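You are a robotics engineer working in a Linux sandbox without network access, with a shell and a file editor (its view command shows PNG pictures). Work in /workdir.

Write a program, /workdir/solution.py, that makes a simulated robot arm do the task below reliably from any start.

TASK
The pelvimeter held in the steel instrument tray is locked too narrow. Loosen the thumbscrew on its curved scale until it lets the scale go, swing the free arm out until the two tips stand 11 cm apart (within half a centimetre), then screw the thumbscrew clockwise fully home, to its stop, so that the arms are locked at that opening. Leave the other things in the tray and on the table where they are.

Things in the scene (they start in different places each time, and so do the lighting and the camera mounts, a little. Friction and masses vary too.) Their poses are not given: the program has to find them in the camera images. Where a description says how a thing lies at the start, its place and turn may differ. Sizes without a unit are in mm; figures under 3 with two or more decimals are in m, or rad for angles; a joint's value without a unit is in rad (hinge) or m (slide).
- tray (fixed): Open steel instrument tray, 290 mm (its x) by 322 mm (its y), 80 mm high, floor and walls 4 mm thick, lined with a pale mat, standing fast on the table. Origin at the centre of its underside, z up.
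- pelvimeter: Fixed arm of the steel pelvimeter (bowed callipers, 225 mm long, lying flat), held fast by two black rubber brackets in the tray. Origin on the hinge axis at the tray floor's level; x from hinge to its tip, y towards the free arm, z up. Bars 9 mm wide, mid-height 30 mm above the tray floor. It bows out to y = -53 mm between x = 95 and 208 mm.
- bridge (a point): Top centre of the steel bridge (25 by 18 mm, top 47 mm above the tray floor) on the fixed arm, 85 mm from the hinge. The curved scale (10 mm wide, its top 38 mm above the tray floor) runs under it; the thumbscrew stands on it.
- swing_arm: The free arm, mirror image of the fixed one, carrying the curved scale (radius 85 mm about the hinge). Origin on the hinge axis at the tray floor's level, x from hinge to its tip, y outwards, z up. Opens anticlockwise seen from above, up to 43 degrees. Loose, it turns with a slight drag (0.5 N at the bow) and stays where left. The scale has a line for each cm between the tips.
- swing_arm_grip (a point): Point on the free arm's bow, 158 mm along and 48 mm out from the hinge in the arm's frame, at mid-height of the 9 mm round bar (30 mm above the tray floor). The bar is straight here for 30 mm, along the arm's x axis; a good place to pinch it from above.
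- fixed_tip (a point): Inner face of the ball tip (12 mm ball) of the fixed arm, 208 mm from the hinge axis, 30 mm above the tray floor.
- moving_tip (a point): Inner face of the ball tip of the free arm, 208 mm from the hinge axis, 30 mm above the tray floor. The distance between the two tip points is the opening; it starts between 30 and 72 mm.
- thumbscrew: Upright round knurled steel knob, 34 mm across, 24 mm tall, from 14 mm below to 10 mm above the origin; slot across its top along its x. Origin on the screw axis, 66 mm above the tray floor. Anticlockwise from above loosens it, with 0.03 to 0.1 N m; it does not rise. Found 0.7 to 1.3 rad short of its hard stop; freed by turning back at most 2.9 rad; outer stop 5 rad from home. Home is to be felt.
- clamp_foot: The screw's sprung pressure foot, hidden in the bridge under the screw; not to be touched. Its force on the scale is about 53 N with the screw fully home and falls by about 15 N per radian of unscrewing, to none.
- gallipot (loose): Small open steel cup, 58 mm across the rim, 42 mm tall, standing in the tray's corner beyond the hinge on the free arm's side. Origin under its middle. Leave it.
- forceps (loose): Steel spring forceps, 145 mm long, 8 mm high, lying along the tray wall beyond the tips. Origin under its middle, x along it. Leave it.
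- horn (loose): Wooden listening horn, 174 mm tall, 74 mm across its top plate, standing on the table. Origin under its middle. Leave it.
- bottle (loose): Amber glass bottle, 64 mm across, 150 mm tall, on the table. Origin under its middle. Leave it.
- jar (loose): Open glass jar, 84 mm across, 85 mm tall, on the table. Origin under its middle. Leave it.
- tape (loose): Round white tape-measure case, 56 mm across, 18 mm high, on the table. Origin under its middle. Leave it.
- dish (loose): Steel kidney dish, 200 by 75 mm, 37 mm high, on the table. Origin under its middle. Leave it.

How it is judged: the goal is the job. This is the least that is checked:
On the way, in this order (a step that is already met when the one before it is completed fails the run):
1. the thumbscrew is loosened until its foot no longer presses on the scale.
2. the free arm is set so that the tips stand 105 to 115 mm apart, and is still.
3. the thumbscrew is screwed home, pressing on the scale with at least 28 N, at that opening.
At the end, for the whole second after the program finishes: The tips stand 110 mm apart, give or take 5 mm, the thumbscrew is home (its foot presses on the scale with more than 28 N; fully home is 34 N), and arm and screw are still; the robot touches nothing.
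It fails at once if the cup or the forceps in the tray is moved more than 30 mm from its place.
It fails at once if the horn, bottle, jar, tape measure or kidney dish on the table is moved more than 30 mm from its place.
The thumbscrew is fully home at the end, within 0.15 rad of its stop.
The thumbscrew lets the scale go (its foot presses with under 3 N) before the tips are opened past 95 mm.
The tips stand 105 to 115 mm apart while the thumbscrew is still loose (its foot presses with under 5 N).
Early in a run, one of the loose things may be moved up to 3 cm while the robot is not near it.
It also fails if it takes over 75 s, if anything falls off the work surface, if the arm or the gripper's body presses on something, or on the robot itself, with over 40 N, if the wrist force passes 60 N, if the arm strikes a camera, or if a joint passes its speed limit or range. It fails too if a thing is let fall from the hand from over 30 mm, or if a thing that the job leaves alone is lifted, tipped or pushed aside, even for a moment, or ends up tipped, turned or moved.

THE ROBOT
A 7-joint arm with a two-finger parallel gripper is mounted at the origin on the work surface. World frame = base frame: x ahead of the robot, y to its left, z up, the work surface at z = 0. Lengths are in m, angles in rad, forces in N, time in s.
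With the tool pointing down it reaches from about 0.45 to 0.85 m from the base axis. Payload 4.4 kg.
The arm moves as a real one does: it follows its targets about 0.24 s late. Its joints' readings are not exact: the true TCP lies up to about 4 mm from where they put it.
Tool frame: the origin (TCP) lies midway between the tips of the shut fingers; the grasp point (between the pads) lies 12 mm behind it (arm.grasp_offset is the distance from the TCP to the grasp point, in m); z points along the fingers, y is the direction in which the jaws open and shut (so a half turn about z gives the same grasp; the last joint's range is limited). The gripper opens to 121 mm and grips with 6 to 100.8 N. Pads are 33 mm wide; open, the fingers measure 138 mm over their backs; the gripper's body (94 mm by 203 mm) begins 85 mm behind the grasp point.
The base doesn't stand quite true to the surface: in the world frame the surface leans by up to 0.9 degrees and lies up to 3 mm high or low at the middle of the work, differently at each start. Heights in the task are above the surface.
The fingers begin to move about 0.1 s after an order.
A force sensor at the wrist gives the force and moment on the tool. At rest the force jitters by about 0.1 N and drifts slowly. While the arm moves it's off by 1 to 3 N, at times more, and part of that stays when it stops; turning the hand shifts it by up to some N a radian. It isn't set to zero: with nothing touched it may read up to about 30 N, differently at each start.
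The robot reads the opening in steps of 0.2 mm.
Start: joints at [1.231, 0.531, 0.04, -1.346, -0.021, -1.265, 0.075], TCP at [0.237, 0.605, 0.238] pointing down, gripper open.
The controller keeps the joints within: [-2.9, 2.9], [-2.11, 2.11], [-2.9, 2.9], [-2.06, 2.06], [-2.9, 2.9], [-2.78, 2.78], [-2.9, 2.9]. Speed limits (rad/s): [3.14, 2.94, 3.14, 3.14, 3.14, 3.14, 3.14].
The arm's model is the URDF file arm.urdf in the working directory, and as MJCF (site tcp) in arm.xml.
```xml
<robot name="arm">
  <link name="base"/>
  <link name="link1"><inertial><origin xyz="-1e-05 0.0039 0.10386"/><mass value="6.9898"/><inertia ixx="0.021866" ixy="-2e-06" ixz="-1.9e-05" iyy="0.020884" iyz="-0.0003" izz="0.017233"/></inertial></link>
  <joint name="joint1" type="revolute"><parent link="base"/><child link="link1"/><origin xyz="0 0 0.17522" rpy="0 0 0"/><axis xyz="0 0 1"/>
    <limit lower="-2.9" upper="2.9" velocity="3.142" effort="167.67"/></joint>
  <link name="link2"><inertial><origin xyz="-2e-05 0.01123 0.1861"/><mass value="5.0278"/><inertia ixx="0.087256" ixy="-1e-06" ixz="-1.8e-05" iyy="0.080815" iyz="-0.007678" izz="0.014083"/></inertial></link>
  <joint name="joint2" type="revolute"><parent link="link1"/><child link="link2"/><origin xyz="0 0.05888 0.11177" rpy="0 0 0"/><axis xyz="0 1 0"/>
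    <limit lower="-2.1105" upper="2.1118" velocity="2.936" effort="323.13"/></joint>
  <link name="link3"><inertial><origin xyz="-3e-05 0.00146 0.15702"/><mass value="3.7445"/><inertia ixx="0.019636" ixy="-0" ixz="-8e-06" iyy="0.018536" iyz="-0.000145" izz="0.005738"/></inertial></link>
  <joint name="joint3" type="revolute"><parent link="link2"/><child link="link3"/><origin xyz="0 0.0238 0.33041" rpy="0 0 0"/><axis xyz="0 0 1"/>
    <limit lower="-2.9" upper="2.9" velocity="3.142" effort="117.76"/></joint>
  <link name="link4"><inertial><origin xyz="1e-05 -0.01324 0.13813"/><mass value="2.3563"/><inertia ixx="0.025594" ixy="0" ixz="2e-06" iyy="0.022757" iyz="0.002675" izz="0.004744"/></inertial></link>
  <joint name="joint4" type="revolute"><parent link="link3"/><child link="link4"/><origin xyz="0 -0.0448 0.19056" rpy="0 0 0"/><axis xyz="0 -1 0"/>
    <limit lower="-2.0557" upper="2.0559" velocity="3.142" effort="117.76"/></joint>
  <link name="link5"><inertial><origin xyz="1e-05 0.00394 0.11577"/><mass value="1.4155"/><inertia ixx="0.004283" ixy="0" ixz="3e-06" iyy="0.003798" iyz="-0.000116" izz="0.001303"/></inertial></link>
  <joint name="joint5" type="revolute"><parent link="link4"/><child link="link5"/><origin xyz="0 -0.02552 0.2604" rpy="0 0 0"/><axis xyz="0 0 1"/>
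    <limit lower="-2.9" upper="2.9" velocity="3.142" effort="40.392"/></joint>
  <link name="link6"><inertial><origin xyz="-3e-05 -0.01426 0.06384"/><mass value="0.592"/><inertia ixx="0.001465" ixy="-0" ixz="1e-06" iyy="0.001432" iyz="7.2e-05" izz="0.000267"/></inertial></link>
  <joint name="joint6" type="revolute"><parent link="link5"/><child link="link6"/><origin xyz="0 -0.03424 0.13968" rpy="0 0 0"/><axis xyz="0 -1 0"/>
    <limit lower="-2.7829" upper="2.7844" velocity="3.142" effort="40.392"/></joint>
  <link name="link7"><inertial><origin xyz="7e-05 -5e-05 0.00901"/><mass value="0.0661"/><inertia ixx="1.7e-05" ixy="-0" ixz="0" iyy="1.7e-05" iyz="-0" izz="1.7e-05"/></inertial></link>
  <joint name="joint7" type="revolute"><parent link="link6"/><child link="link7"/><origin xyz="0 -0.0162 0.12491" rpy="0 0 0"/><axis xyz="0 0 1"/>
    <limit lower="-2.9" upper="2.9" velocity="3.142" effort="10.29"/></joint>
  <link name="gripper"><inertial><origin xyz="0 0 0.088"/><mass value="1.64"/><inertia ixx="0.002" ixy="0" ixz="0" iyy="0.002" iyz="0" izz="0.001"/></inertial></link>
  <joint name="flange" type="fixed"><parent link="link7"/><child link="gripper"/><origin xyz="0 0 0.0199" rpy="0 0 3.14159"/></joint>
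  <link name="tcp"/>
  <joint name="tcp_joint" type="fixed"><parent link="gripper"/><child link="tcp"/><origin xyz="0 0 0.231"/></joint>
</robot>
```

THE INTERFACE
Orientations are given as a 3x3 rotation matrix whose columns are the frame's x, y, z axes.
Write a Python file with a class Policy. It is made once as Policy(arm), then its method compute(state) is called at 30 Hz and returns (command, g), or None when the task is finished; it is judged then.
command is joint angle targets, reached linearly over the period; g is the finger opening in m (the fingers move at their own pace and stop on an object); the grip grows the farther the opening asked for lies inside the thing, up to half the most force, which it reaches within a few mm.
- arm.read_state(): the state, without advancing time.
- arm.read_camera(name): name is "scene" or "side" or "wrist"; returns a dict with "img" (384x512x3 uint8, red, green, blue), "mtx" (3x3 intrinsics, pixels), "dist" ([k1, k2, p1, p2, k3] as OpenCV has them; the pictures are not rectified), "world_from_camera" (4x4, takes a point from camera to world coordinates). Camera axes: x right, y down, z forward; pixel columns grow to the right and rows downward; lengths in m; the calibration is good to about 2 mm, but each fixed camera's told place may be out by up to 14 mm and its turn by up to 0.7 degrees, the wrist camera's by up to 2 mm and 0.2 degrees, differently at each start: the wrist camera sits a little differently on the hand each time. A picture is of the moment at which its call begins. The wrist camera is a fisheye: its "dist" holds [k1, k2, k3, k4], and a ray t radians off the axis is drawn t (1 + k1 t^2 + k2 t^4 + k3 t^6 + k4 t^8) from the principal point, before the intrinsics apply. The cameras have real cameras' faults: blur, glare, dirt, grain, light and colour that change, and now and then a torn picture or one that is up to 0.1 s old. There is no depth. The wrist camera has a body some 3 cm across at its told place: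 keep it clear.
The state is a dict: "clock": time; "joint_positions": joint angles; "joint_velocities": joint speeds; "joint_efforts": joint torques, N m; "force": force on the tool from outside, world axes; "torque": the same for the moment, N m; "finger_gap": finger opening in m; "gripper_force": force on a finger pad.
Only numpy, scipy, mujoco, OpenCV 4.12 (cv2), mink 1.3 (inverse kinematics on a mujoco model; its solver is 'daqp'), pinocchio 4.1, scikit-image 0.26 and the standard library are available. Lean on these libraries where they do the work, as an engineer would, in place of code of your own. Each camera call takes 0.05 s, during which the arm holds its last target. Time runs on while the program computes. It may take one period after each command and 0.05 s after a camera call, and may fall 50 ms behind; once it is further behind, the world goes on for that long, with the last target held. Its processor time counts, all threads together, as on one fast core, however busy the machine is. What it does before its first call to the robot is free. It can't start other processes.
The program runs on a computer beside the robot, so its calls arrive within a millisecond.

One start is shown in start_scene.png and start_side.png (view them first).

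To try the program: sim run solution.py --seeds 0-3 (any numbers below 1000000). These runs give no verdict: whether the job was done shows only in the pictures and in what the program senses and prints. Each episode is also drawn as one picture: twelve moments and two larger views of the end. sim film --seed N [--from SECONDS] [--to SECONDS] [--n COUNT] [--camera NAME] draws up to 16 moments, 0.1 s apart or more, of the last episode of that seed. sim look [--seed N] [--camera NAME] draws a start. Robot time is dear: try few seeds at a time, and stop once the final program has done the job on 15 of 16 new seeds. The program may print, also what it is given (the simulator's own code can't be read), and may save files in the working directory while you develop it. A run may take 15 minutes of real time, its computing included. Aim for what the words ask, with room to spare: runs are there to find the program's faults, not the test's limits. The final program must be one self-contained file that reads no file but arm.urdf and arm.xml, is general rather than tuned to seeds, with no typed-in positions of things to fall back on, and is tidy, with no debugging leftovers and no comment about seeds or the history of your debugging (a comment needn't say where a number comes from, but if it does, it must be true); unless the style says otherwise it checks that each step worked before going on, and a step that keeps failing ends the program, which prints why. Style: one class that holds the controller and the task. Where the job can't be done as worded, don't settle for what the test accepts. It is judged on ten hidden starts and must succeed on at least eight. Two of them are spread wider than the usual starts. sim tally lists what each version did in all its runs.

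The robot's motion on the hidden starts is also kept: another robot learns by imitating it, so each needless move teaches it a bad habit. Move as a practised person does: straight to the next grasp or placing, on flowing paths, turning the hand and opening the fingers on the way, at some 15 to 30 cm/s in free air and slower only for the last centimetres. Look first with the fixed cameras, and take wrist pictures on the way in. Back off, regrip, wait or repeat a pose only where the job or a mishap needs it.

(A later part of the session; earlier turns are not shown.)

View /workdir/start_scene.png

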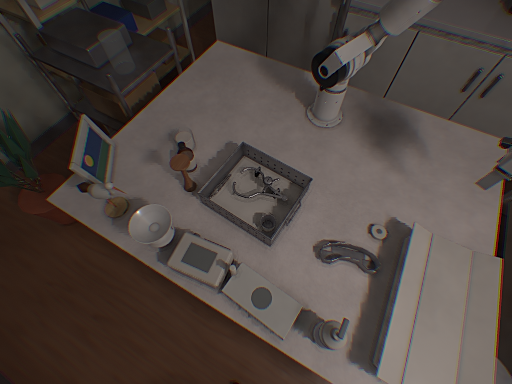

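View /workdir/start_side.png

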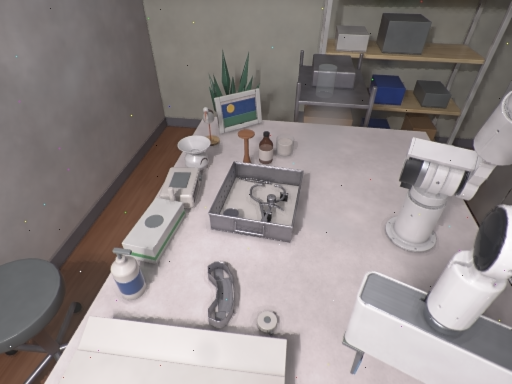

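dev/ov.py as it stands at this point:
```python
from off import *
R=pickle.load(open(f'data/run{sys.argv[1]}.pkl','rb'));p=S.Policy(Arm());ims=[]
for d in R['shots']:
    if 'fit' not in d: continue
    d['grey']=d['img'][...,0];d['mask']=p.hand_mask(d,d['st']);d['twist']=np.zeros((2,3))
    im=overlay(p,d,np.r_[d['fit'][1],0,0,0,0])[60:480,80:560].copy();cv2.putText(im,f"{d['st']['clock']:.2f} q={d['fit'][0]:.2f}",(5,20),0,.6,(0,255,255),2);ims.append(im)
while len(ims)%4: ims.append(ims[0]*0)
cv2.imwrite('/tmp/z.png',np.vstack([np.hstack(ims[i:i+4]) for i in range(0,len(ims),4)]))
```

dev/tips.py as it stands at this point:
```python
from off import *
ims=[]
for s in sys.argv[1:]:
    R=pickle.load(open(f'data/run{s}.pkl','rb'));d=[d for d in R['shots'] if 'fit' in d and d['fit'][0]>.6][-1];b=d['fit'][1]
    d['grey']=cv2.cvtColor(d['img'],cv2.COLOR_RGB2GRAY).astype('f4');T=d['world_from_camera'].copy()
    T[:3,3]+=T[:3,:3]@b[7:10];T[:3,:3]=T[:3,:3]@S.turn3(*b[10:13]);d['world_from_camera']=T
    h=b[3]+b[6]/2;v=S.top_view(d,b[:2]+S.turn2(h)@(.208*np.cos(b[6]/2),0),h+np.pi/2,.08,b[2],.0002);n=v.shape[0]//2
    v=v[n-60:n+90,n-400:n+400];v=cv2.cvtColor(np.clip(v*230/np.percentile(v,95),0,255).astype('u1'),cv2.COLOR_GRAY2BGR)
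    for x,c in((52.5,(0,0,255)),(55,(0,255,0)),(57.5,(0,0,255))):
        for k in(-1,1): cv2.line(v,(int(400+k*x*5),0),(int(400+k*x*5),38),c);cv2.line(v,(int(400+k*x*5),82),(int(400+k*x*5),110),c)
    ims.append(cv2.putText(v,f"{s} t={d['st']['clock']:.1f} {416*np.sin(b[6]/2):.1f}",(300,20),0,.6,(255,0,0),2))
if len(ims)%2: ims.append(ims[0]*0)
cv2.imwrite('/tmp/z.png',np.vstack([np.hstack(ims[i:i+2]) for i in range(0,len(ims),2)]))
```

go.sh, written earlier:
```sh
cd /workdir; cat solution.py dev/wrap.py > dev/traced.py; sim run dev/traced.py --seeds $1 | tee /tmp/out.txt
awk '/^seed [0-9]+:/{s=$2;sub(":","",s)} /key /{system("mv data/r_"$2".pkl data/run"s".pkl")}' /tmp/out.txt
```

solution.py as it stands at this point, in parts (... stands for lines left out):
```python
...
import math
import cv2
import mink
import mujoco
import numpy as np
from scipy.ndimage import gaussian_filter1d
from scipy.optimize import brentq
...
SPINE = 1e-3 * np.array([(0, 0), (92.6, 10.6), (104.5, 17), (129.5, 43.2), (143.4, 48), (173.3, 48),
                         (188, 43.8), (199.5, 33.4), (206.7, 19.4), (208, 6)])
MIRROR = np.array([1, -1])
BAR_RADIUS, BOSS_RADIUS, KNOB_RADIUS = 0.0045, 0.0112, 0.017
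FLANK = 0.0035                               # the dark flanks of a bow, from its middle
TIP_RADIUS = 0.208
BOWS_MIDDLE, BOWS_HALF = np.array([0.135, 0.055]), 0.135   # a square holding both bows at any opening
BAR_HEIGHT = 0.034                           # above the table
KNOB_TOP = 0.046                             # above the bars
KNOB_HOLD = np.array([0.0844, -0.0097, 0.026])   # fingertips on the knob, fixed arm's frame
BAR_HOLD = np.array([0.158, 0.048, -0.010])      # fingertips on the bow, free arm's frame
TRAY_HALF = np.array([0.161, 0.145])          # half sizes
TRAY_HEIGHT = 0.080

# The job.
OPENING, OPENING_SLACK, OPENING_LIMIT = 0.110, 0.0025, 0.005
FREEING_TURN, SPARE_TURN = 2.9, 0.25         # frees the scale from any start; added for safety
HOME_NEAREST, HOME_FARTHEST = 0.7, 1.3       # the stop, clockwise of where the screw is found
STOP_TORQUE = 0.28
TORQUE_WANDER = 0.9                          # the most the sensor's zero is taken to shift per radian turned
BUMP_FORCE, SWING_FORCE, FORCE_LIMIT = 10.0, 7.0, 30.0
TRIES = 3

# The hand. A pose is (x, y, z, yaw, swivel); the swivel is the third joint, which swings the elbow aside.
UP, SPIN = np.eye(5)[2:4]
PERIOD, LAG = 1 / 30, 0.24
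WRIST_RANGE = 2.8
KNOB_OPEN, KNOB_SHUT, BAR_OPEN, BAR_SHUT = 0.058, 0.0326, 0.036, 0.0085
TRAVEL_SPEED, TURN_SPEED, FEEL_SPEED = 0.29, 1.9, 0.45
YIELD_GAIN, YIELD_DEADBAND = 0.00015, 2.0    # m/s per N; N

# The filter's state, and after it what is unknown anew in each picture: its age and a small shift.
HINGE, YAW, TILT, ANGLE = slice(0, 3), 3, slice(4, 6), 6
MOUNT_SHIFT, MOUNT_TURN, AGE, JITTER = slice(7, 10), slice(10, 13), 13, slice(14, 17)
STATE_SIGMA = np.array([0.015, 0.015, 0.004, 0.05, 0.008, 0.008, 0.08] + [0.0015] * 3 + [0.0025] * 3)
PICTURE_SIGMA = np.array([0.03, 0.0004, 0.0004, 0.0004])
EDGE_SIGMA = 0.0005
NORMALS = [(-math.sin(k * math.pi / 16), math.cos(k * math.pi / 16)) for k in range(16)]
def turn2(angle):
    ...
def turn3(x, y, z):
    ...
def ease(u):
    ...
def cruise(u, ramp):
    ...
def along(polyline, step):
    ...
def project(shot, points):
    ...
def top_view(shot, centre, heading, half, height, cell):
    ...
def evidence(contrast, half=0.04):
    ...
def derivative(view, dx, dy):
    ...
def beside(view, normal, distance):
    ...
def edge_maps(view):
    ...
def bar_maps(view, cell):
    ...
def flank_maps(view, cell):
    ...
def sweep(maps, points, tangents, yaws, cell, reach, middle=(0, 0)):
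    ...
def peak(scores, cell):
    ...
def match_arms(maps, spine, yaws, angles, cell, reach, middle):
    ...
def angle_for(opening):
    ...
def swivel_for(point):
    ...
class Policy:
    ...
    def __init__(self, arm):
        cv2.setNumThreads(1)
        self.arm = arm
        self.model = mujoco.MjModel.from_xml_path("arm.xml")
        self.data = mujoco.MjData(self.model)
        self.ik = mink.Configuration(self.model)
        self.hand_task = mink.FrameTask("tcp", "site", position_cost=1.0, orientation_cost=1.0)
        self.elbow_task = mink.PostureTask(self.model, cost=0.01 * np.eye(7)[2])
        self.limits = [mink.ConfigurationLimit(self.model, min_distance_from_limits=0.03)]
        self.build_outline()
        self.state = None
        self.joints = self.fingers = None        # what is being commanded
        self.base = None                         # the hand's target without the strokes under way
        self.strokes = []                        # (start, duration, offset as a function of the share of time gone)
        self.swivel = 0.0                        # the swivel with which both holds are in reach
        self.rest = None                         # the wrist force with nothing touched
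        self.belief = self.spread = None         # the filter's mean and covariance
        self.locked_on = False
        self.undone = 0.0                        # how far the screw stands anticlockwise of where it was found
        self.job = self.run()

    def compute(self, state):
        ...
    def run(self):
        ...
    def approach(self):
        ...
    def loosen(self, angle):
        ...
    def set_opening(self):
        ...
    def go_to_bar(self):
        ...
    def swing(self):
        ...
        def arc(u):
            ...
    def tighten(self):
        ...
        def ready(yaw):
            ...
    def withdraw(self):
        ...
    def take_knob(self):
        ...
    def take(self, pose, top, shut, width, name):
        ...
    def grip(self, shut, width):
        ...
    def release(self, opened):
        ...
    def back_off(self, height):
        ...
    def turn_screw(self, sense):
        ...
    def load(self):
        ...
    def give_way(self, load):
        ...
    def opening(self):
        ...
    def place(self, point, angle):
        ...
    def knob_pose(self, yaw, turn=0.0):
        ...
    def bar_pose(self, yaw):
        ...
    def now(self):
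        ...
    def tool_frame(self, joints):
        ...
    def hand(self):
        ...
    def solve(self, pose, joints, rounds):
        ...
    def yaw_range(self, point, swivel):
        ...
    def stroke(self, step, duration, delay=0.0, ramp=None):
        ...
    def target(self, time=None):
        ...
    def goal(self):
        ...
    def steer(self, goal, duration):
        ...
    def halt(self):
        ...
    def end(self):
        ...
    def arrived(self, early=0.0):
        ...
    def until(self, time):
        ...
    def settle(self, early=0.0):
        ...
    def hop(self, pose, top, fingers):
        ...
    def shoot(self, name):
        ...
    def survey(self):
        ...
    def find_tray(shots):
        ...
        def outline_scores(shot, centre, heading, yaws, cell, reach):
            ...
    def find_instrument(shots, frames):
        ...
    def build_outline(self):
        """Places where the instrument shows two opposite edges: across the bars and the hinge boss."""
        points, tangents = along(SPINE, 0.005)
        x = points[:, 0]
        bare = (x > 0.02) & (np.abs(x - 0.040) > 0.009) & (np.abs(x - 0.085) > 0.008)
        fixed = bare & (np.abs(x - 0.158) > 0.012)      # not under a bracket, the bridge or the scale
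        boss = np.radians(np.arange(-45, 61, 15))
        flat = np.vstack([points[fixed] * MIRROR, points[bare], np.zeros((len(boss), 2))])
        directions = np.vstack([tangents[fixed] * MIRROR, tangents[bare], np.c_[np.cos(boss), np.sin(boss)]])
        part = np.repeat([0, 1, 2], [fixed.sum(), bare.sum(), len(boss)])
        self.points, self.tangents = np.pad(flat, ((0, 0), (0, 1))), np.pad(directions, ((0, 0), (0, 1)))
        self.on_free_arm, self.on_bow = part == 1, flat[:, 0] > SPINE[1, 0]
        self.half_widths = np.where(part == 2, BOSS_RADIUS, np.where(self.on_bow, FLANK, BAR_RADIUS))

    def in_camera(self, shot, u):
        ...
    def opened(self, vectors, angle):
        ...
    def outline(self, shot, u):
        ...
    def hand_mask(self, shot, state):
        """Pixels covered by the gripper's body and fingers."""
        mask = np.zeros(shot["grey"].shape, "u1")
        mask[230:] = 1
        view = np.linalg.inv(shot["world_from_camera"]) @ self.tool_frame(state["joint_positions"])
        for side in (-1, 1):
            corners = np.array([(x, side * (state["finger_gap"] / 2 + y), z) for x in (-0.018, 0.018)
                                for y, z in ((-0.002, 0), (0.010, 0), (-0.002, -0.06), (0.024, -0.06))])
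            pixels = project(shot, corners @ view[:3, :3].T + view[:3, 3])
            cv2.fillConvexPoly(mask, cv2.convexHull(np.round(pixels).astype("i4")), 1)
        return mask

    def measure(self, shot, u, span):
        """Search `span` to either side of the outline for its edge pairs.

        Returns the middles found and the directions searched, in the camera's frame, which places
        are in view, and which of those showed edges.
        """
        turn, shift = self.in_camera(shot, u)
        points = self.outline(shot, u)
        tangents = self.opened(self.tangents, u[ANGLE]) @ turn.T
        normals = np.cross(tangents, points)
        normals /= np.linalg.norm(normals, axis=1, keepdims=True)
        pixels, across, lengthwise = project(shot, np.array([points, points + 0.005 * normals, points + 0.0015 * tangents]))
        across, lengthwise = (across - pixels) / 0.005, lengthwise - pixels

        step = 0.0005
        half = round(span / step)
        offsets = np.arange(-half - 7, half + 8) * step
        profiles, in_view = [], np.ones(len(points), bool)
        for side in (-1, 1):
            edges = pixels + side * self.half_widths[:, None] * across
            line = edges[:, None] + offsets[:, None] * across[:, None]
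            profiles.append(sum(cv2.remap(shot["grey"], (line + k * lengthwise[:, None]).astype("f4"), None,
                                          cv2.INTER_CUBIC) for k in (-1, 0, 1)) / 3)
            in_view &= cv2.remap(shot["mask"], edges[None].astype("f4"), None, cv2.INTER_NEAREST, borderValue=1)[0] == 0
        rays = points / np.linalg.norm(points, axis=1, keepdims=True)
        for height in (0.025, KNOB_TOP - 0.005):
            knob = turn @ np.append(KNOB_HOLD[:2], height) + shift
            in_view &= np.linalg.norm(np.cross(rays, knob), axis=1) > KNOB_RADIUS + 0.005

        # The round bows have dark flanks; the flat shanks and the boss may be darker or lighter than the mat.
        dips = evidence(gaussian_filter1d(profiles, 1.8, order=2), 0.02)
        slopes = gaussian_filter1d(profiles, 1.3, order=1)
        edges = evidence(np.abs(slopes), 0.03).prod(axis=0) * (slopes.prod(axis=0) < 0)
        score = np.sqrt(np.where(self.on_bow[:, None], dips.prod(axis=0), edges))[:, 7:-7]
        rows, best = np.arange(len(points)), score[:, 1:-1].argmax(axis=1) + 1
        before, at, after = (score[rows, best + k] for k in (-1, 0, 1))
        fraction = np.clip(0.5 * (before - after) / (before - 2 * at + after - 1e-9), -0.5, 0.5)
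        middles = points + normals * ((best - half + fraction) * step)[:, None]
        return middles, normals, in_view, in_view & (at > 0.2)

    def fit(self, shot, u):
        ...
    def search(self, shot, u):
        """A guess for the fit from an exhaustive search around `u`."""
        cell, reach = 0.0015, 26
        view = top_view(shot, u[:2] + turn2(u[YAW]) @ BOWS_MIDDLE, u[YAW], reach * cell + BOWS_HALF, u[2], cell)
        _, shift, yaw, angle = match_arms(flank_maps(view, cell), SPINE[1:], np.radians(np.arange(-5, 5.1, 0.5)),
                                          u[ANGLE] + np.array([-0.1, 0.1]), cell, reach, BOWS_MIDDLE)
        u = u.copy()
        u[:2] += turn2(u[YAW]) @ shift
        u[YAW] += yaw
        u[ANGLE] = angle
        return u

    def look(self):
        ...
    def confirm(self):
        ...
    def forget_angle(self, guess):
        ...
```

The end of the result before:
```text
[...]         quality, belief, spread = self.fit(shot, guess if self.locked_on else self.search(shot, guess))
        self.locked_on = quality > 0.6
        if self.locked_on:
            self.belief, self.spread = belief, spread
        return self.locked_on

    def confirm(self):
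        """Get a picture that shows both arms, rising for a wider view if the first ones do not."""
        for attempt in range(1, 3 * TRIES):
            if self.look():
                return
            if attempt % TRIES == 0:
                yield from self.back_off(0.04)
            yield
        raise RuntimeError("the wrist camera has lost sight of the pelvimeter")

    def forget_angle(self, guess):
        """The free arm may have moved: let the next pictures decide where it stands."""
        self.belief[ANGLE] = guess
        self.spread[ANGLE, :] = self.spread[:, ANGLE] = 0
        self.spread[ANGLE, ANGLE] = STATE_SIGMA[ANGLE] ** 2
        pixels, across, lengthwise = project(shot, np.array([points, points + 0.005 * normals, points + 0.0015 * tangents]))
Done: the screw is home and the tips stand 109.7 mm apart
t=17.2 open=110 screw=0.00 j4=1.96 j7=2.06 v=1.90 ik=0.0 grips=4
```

```bash
cd /workdir; python - <<'E'
s=open('solution.py').read()
def rep(a,b):
    global s
    assert s.count(a)==1,a
    s=s.replace(a,b)
rep("np.array([-0.1, 0.1])","np.array([-0.2, 0.2])")
rep("        pixels, across, lengthwise = project(shot, np.array([points, points + 0.005 * normals, points + 0.0015 * tangents]))\n","        probes = np.array([points, points + 0.005 * normals, points + 0.0015 * tangents])\n        pixels, across, lengthwise = project(shot, probes)\n")
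rep("TRAY_HALF = np.array([0.161, 0.145])          # half sizes\nTRAY_HEIGHT = 0.080","TRAY_HALF, TRAY_HEIGHT = np.array([0.161, 0.145]), 0.080")
rep("FREEING_TURN, SPARE_TURN = 2.9, 0.25         # frees the scale from any start; added for safety","FREEING_TURN = 2.9                           # frees the scale from any start\nSPARE_TURN = 0.25")
rep("      # not under a bracket, the bridge or the scale","      # clear of the brackets, the bridge and the scale")
rep("        mask[230:] = 1\n","        mask[BODY_ROW:] = 1\n")
rep("WRIST_RANGE = 2.8\n","WRIST_RANGE = 2.8\nBODY_ROW = 230                               # the gripper's body fills the wrist picture from here down\n")
rep("        self.locked_on = False\n","        self.locked_on = False                   # whether the last wrist picture matched the belief\n")
open('solution.py','w').write(s)
E
bash dev/go.sh 116; bash dev/go.sh 200-201; python dev/rep.py 116 200 201
```

View /tmp/p116.png

View /tmp/p200.png

```text
seed 116: ran (19.47 s)
  peaks (forces smoothed over 0.04 s; joint_speed as a share of its limit): {'wrist_N': 13.14, 'joint_speed': 0.6}
  printed:
    Done: the screw is home and the tips stand 113.8 mm apart
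    key 1.130
seed 116 drawn, picture: /workdir/pics/film_39_116.png
1 run
seed 200: ran (19.48 s, 0.1 s of it while the program computed)
  peaks (forces smoothed over 0.04 s; joint_speed as a share of its limit): {'wrist_N': 13.87, 'joint_speed': 0.6}
  printed:
    Done: the screw is home and the tips stand 110.2 mm apart
    key 3.958
seed 201: ran (19.76 s, 0.07 s of it while the program computed)
  peaks (forces smoothed over 0.04 s; joint_speed as a share of its limit): {'wrist_N': 11.31, 'joint_speed': 0.6}
  printed:
    Done: the screw is home and the tips stand 109.5 mm apart
    key 0.866
seed 200 drawn, picture: /workdir/pics/film_41_200.png
seed 201 drawn, picture: /workdir/pics/film_41_201.png
2 run
0.00 approach/until u=0.00 | 3.60 loosen/take_knob/take/settle u=0.00 | 4.05 loosen/take_knob/take/grip u=0.00 | 4.38 loosen/turn_screw u=0.00 | 6.72 loosen/release u=3.11 | 6.88 set_opening/go_to_bar/hop/until u=3.11 | 8.42 set_opening/swing/take/settle u=3.11 | 8.83 set_opening/swing/take/grip u=3.11 | 9.23 set_opening/swing u=3.11 | 10.40 set_opening/swing/release u=3.11 | 10.57 tighten/hop/until u=3.11 | 12.18 tighten/take_knob/take/settle u=3.11 | 12.58 tighten/take_knob/take/grip u=3.11 | 12.95 tighten/turn_screw u=3.11 | 16.78 tighten/release u=-1.12 | 16.95 withdraw/settle u=-1.12 | 18.12  u=-1.12 | 
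  2.50 q=0.62 [386.1 189.4  37.8 300.3  -0.4  -0.3  14.    0.1  -0.1   0.5  -0.   -0.   -0. ] open 50.7
  2.65 q=0.88 [385.3 190.3  37.9 300.4  -0.5  -0.4  13.9  -0.    0.2   0.6  -0.1  -0.    0. ] open 50.5
  2.97 q=0.94 [384.9 192.4  38.3 300.6  -0.6  -0.4  13.9  -0.7   0.2   0.7  -0.1  -0.1   0. ] open 50.4
  3.28 q=0.97 [384.4 193.2  38.4 300.6  -0.6  -0.3  13.9  -1.    0.6   0.8  -0.2  -0.    0. ] open 50.5
  3.60 q=0.97 [384.2 193.6  38.5 300.6  -0.5  -0.3  13.9  -1.2   0.6   0.8  -0.2  -0.    0. ] open 50.5
  8.42 q=0.72 [381.6 192.8  38.6 300.7  -0.4  -0.2  14.    0.7   1.7   1.1  -0.2   0.    0. ] open 50.7
  10.57 q=0.74 [381.9 192.9  38.2 300.6  -0.3  -0.3  30.2   0.8   1.4   1.   -0.3  -0.1   0. ] open 108.4
  18.12 q=0.69 [382.  193.1  38.2 300.5  -0.2  -0.4  31.7   0.8   1.5   1.   -0.3  -0.1   0.1] open 113.8
0.00 approach/until u=0.00 | 4.12 loosen/take_knob/take/settle u=0.00 | 4.57 loosen/take_knob/take/grip u=0.00 | 4.93 loosen/turn_screw u=0.00 | 7.27 loosen/release u=3.12 | 7.43 set_opening/go_to_bar/hop/until u=3.12 | 8.70 set_opening/swing/take/settle u=3.12 | 9.12 set_opening/swing/take/grip u=3.12 | 9.52 set_opening/swing u=3.12 | 10.65 set_opening/swing/release u=3.12 | 10.82 tighten/hop/until u=3.12 | 12.27 tighten/take_knob/take/settle u=3.12 | 12.67 tighten/take_knob/take/grip u=3.12 | 13.03 tighten/turn_screw u=3.12 | 16.80 tighten/release u=-1.08 | 16.97 withdraw/settle u=-1.08 | 18.13  u=-1.08 | 
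  2.87 q=0.72 [530.6 137.3  37.8 270.7  -0.1  -0.3  14.6   0.1  -0.    0.5  -0.    0.    0. ] open 52.9
  3.02 q=0.58 [530.3 137.5  38.8 270.8  -0.2  -0.4  14.3   0.    0.1   0.7  -0.    0.    0. ] open 51.9
  3.17 q=0.76 [529.7 138.5  38.2 270.9  -0.1  -0.2  14.6  -0.    0.5   0.7  -0.1   0.    0. ] open 52.7
  3.48 q=0.69 [528.9 139.3  38.5 271.   -0.1  -0.1  14.6   0.    0.8   0.8  -0.1   0.    0. ] open 52.8
  3.80 q=0.88 [528.3 139.7  38.6 271.1  -0.1  -0.1  14.6   0.1   1.2   0.9  -0.1   0.1   0.1] open 52.9
  4.12 q=0.68 [528.  140.   38.6 271.1  -0.1  -0.   14.6   0.1   1.3   1.   -0.1   0.1   0.1] open 52.9
  8.70 q=0.77 [527.8 139.4  38.8 271.1   0.1   0.1  14.7   0.3   0.9   0.9  -0.1   0.1   0.1] open 53.2
  10.82 q=0.67 [528.1 139.3  37.9 271.1  -0.    0.   30.3   0.4   0.6   0.7  -0.1   0.    0.1] open 108.7
  18.13 q=0.74 [528.3 139.4  38.3 271.    0.1   0.1  30.7   0.5   0.7   0.8  -0.1  -0.    0.2] open 110.2
0.00 approach/until u=0.00 | 4.46 loosen/take_knob/take/settle u=0.00 | 4.91 loosen/take_knob/take/grip u=0.00 | 5.28 loosen/turn_screw u=0.00 | 7.61 loosen/release u=3.12 | 7.78 set_opening/go_to_bar/hop/until u=3.12 | 9.04 set_opening/swing/take/settle u=3.12 | 9.46 set_opening/swing/take/grip u=3.12 | 9.86 set_opening/swing u=3.12 | 10.96 set_opening/swing/release u=3.12 | 11.12 tighten/hop/until u=3.12 | 12.57 tighten/take_knob/take/settle u=3.12 | 12.97 tighten/take_knob/take/grip u=3.12 | 13.34 tighten/turn_screw u=3.12 | 17.07 tighten/release u=-1.07 | 17.24 withdraw/settle u=-1.07 | 18.41  u=-1.07 | 
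  3.21 q=0.54 [565.9  15.1  35.4 253.3  -0.1  -0.   15.6  -0.1   0.1   0.2  -0.    0.   -0. ] open 56.6
  3.36 q=0.67 [564.8  15.1  34.1 253.3  -0.1  -0.   16.   -0.1   0.1   0.   -0.   -0.   -0. ] open 57.7
  3.51 q=0.85 [565.   14.4  33.5 253.2  -0.2  -0.1  15.9  -0.    0.2  -0.   -0.    0.    0. ] open 57.7
  3.83 q=0.89 [564.4  15.2  33.9 253.3  -0.3  -0.1  15.9   0.    0.4   0.1  -0.    0.    0. ] open 57.5
  4.14 q=1.00 [564.3  15.2  33.8 253.2  -0.3  -0.1  15.9   0.1   0.5   0.1  -0.    0.    0. ] open 57.5
  4.46 q=1.00 [564.4  15.2  33.7 253.2  -0.3  -0.2  15.9   0.    0.5   0.1  -0.1   0.    0. ] open 57.5
  9.04 q=0.90 [564.9  15.   33.6 253.1  -0.2  -0.2  16.   -0.3   0.4   0.   -0.1   0.    0. ] open 57.7
  11.12 q=0.82 [565.   14.8  34.  253.1   0.1  -0.4  30.4   0.    0.1   0.   -0.1  -0.    0. ] open 109.2
  18.41 q=0.81 [565.   14.9  33.9 253.1   0.1  -0.5  30.5   0.1   0.1   0.   -0.1  -0.1   0.1] open 109.5
```

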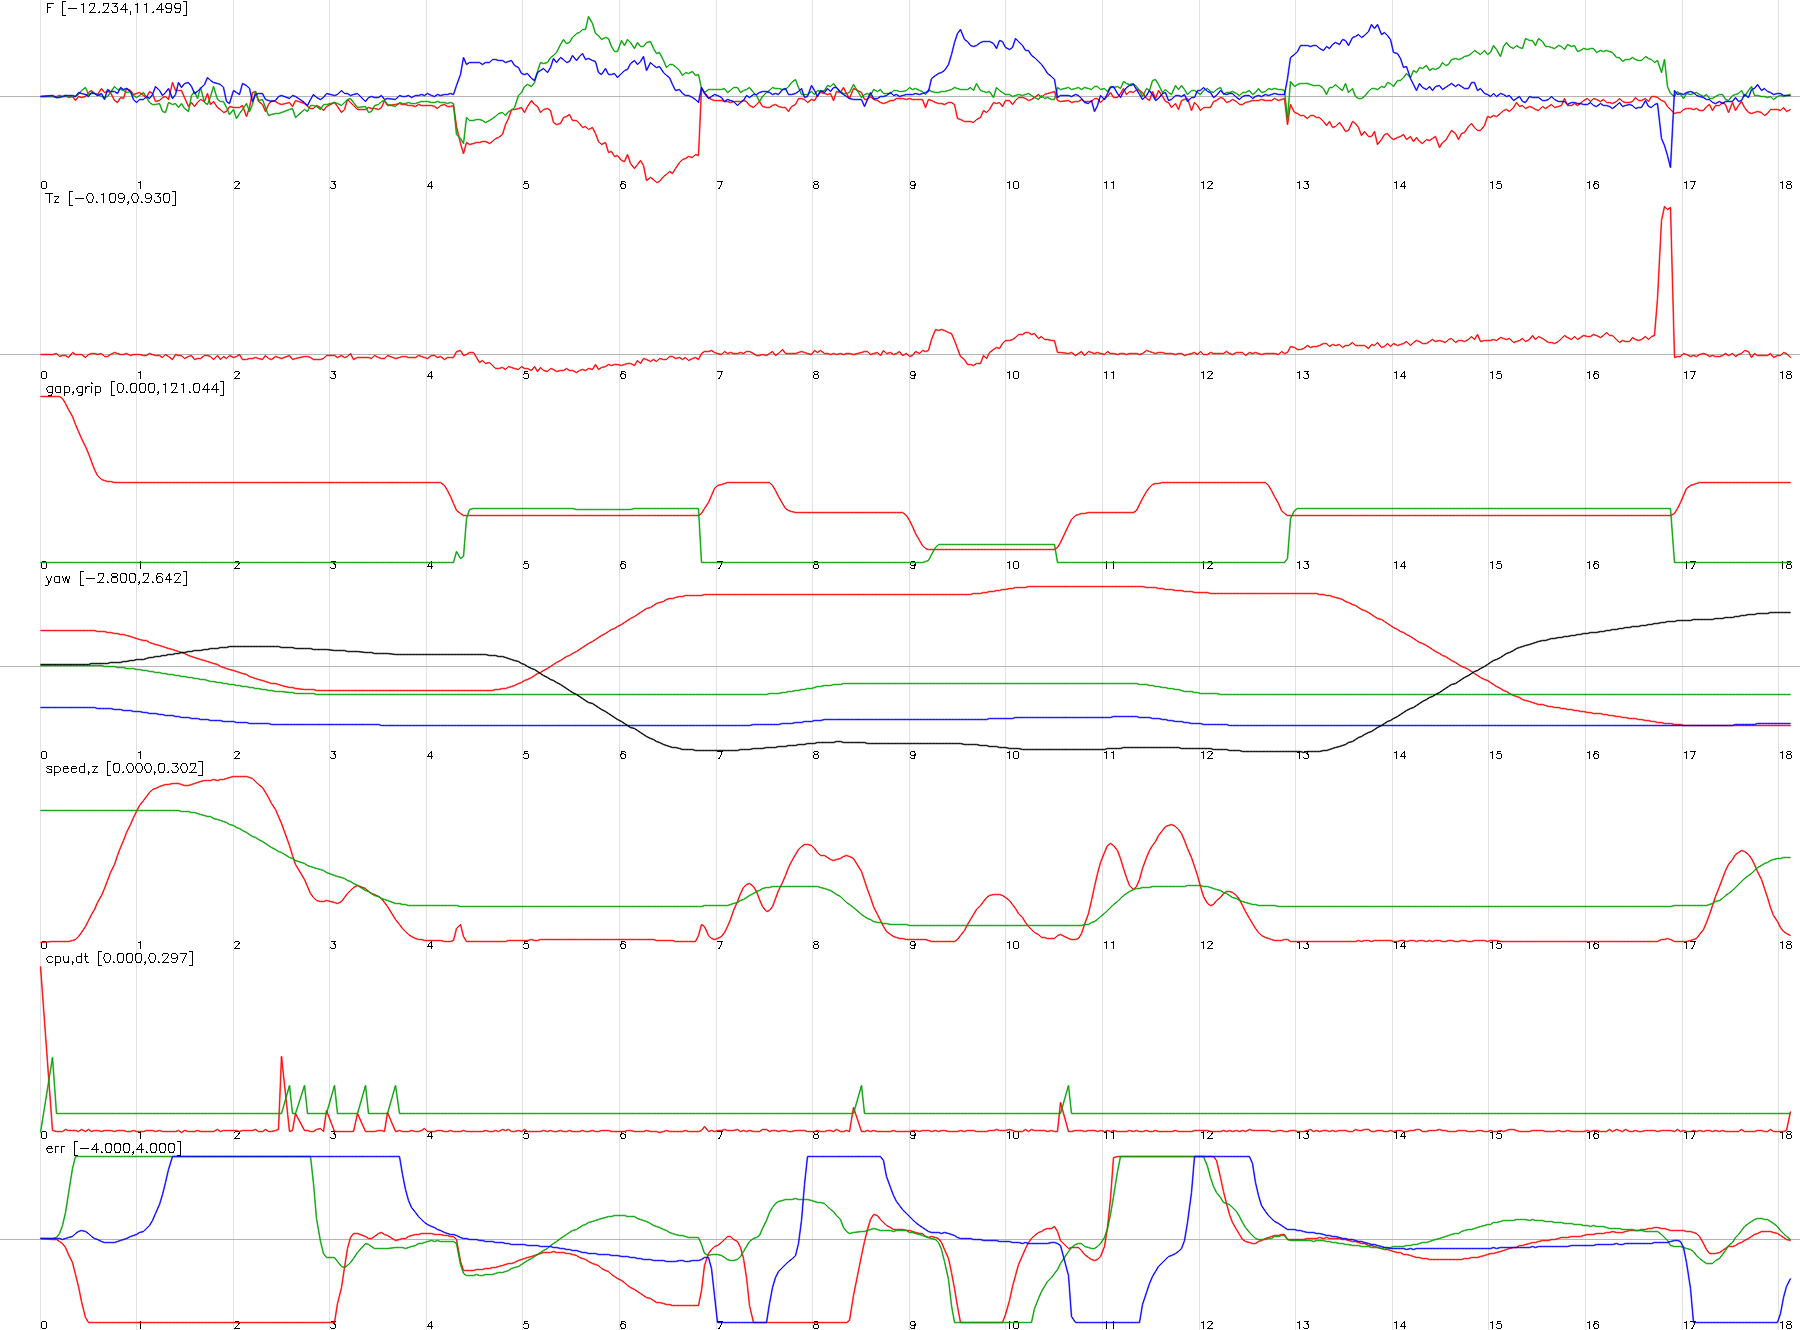

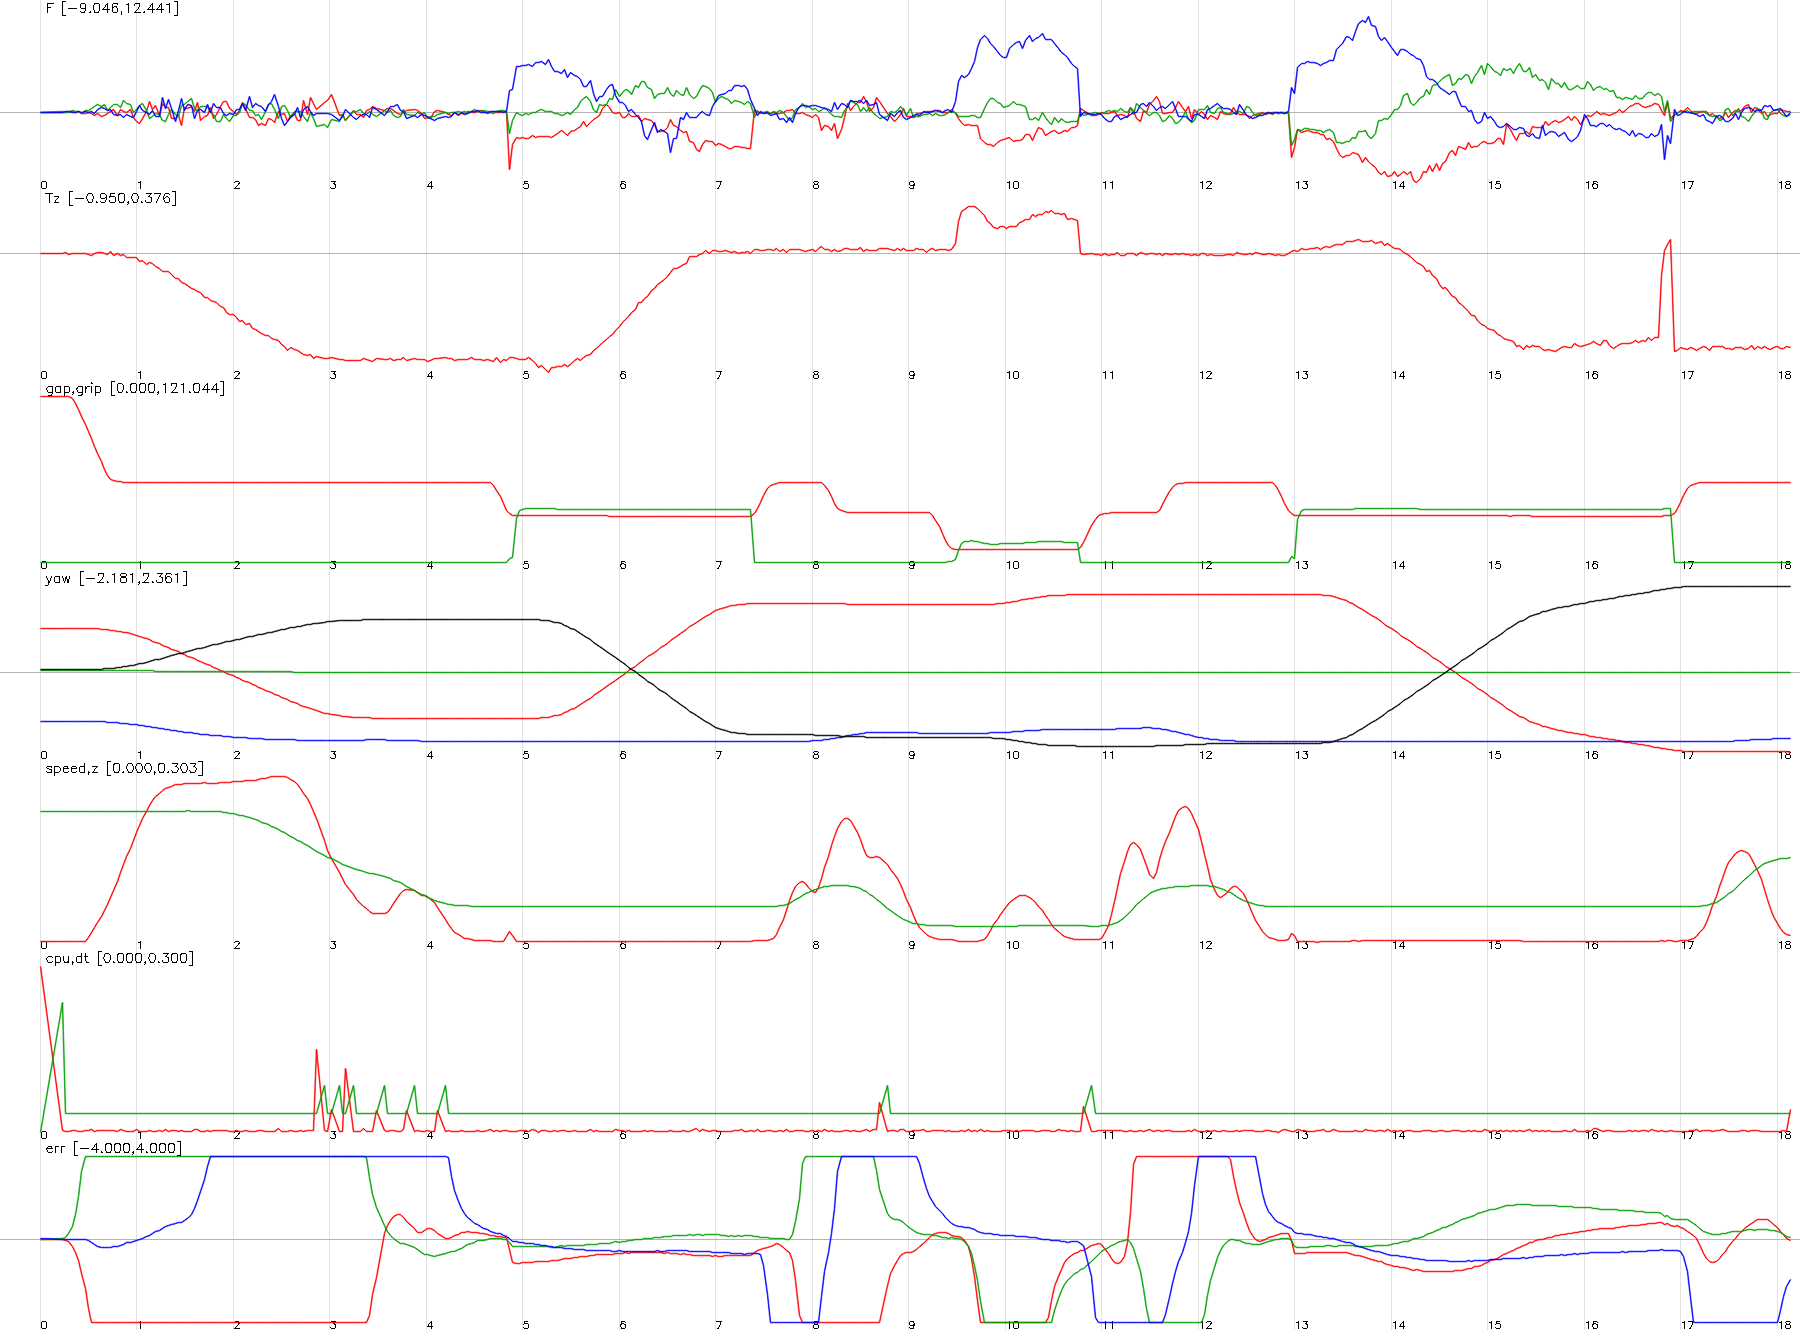

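```bash
cd /workdir; python dev/ov.py 116; cp /tmp/z.png /tmp/z2.png; python dev/tips.py 116 200 201
```

View /tmp/z2.png

View /tmp/z.png

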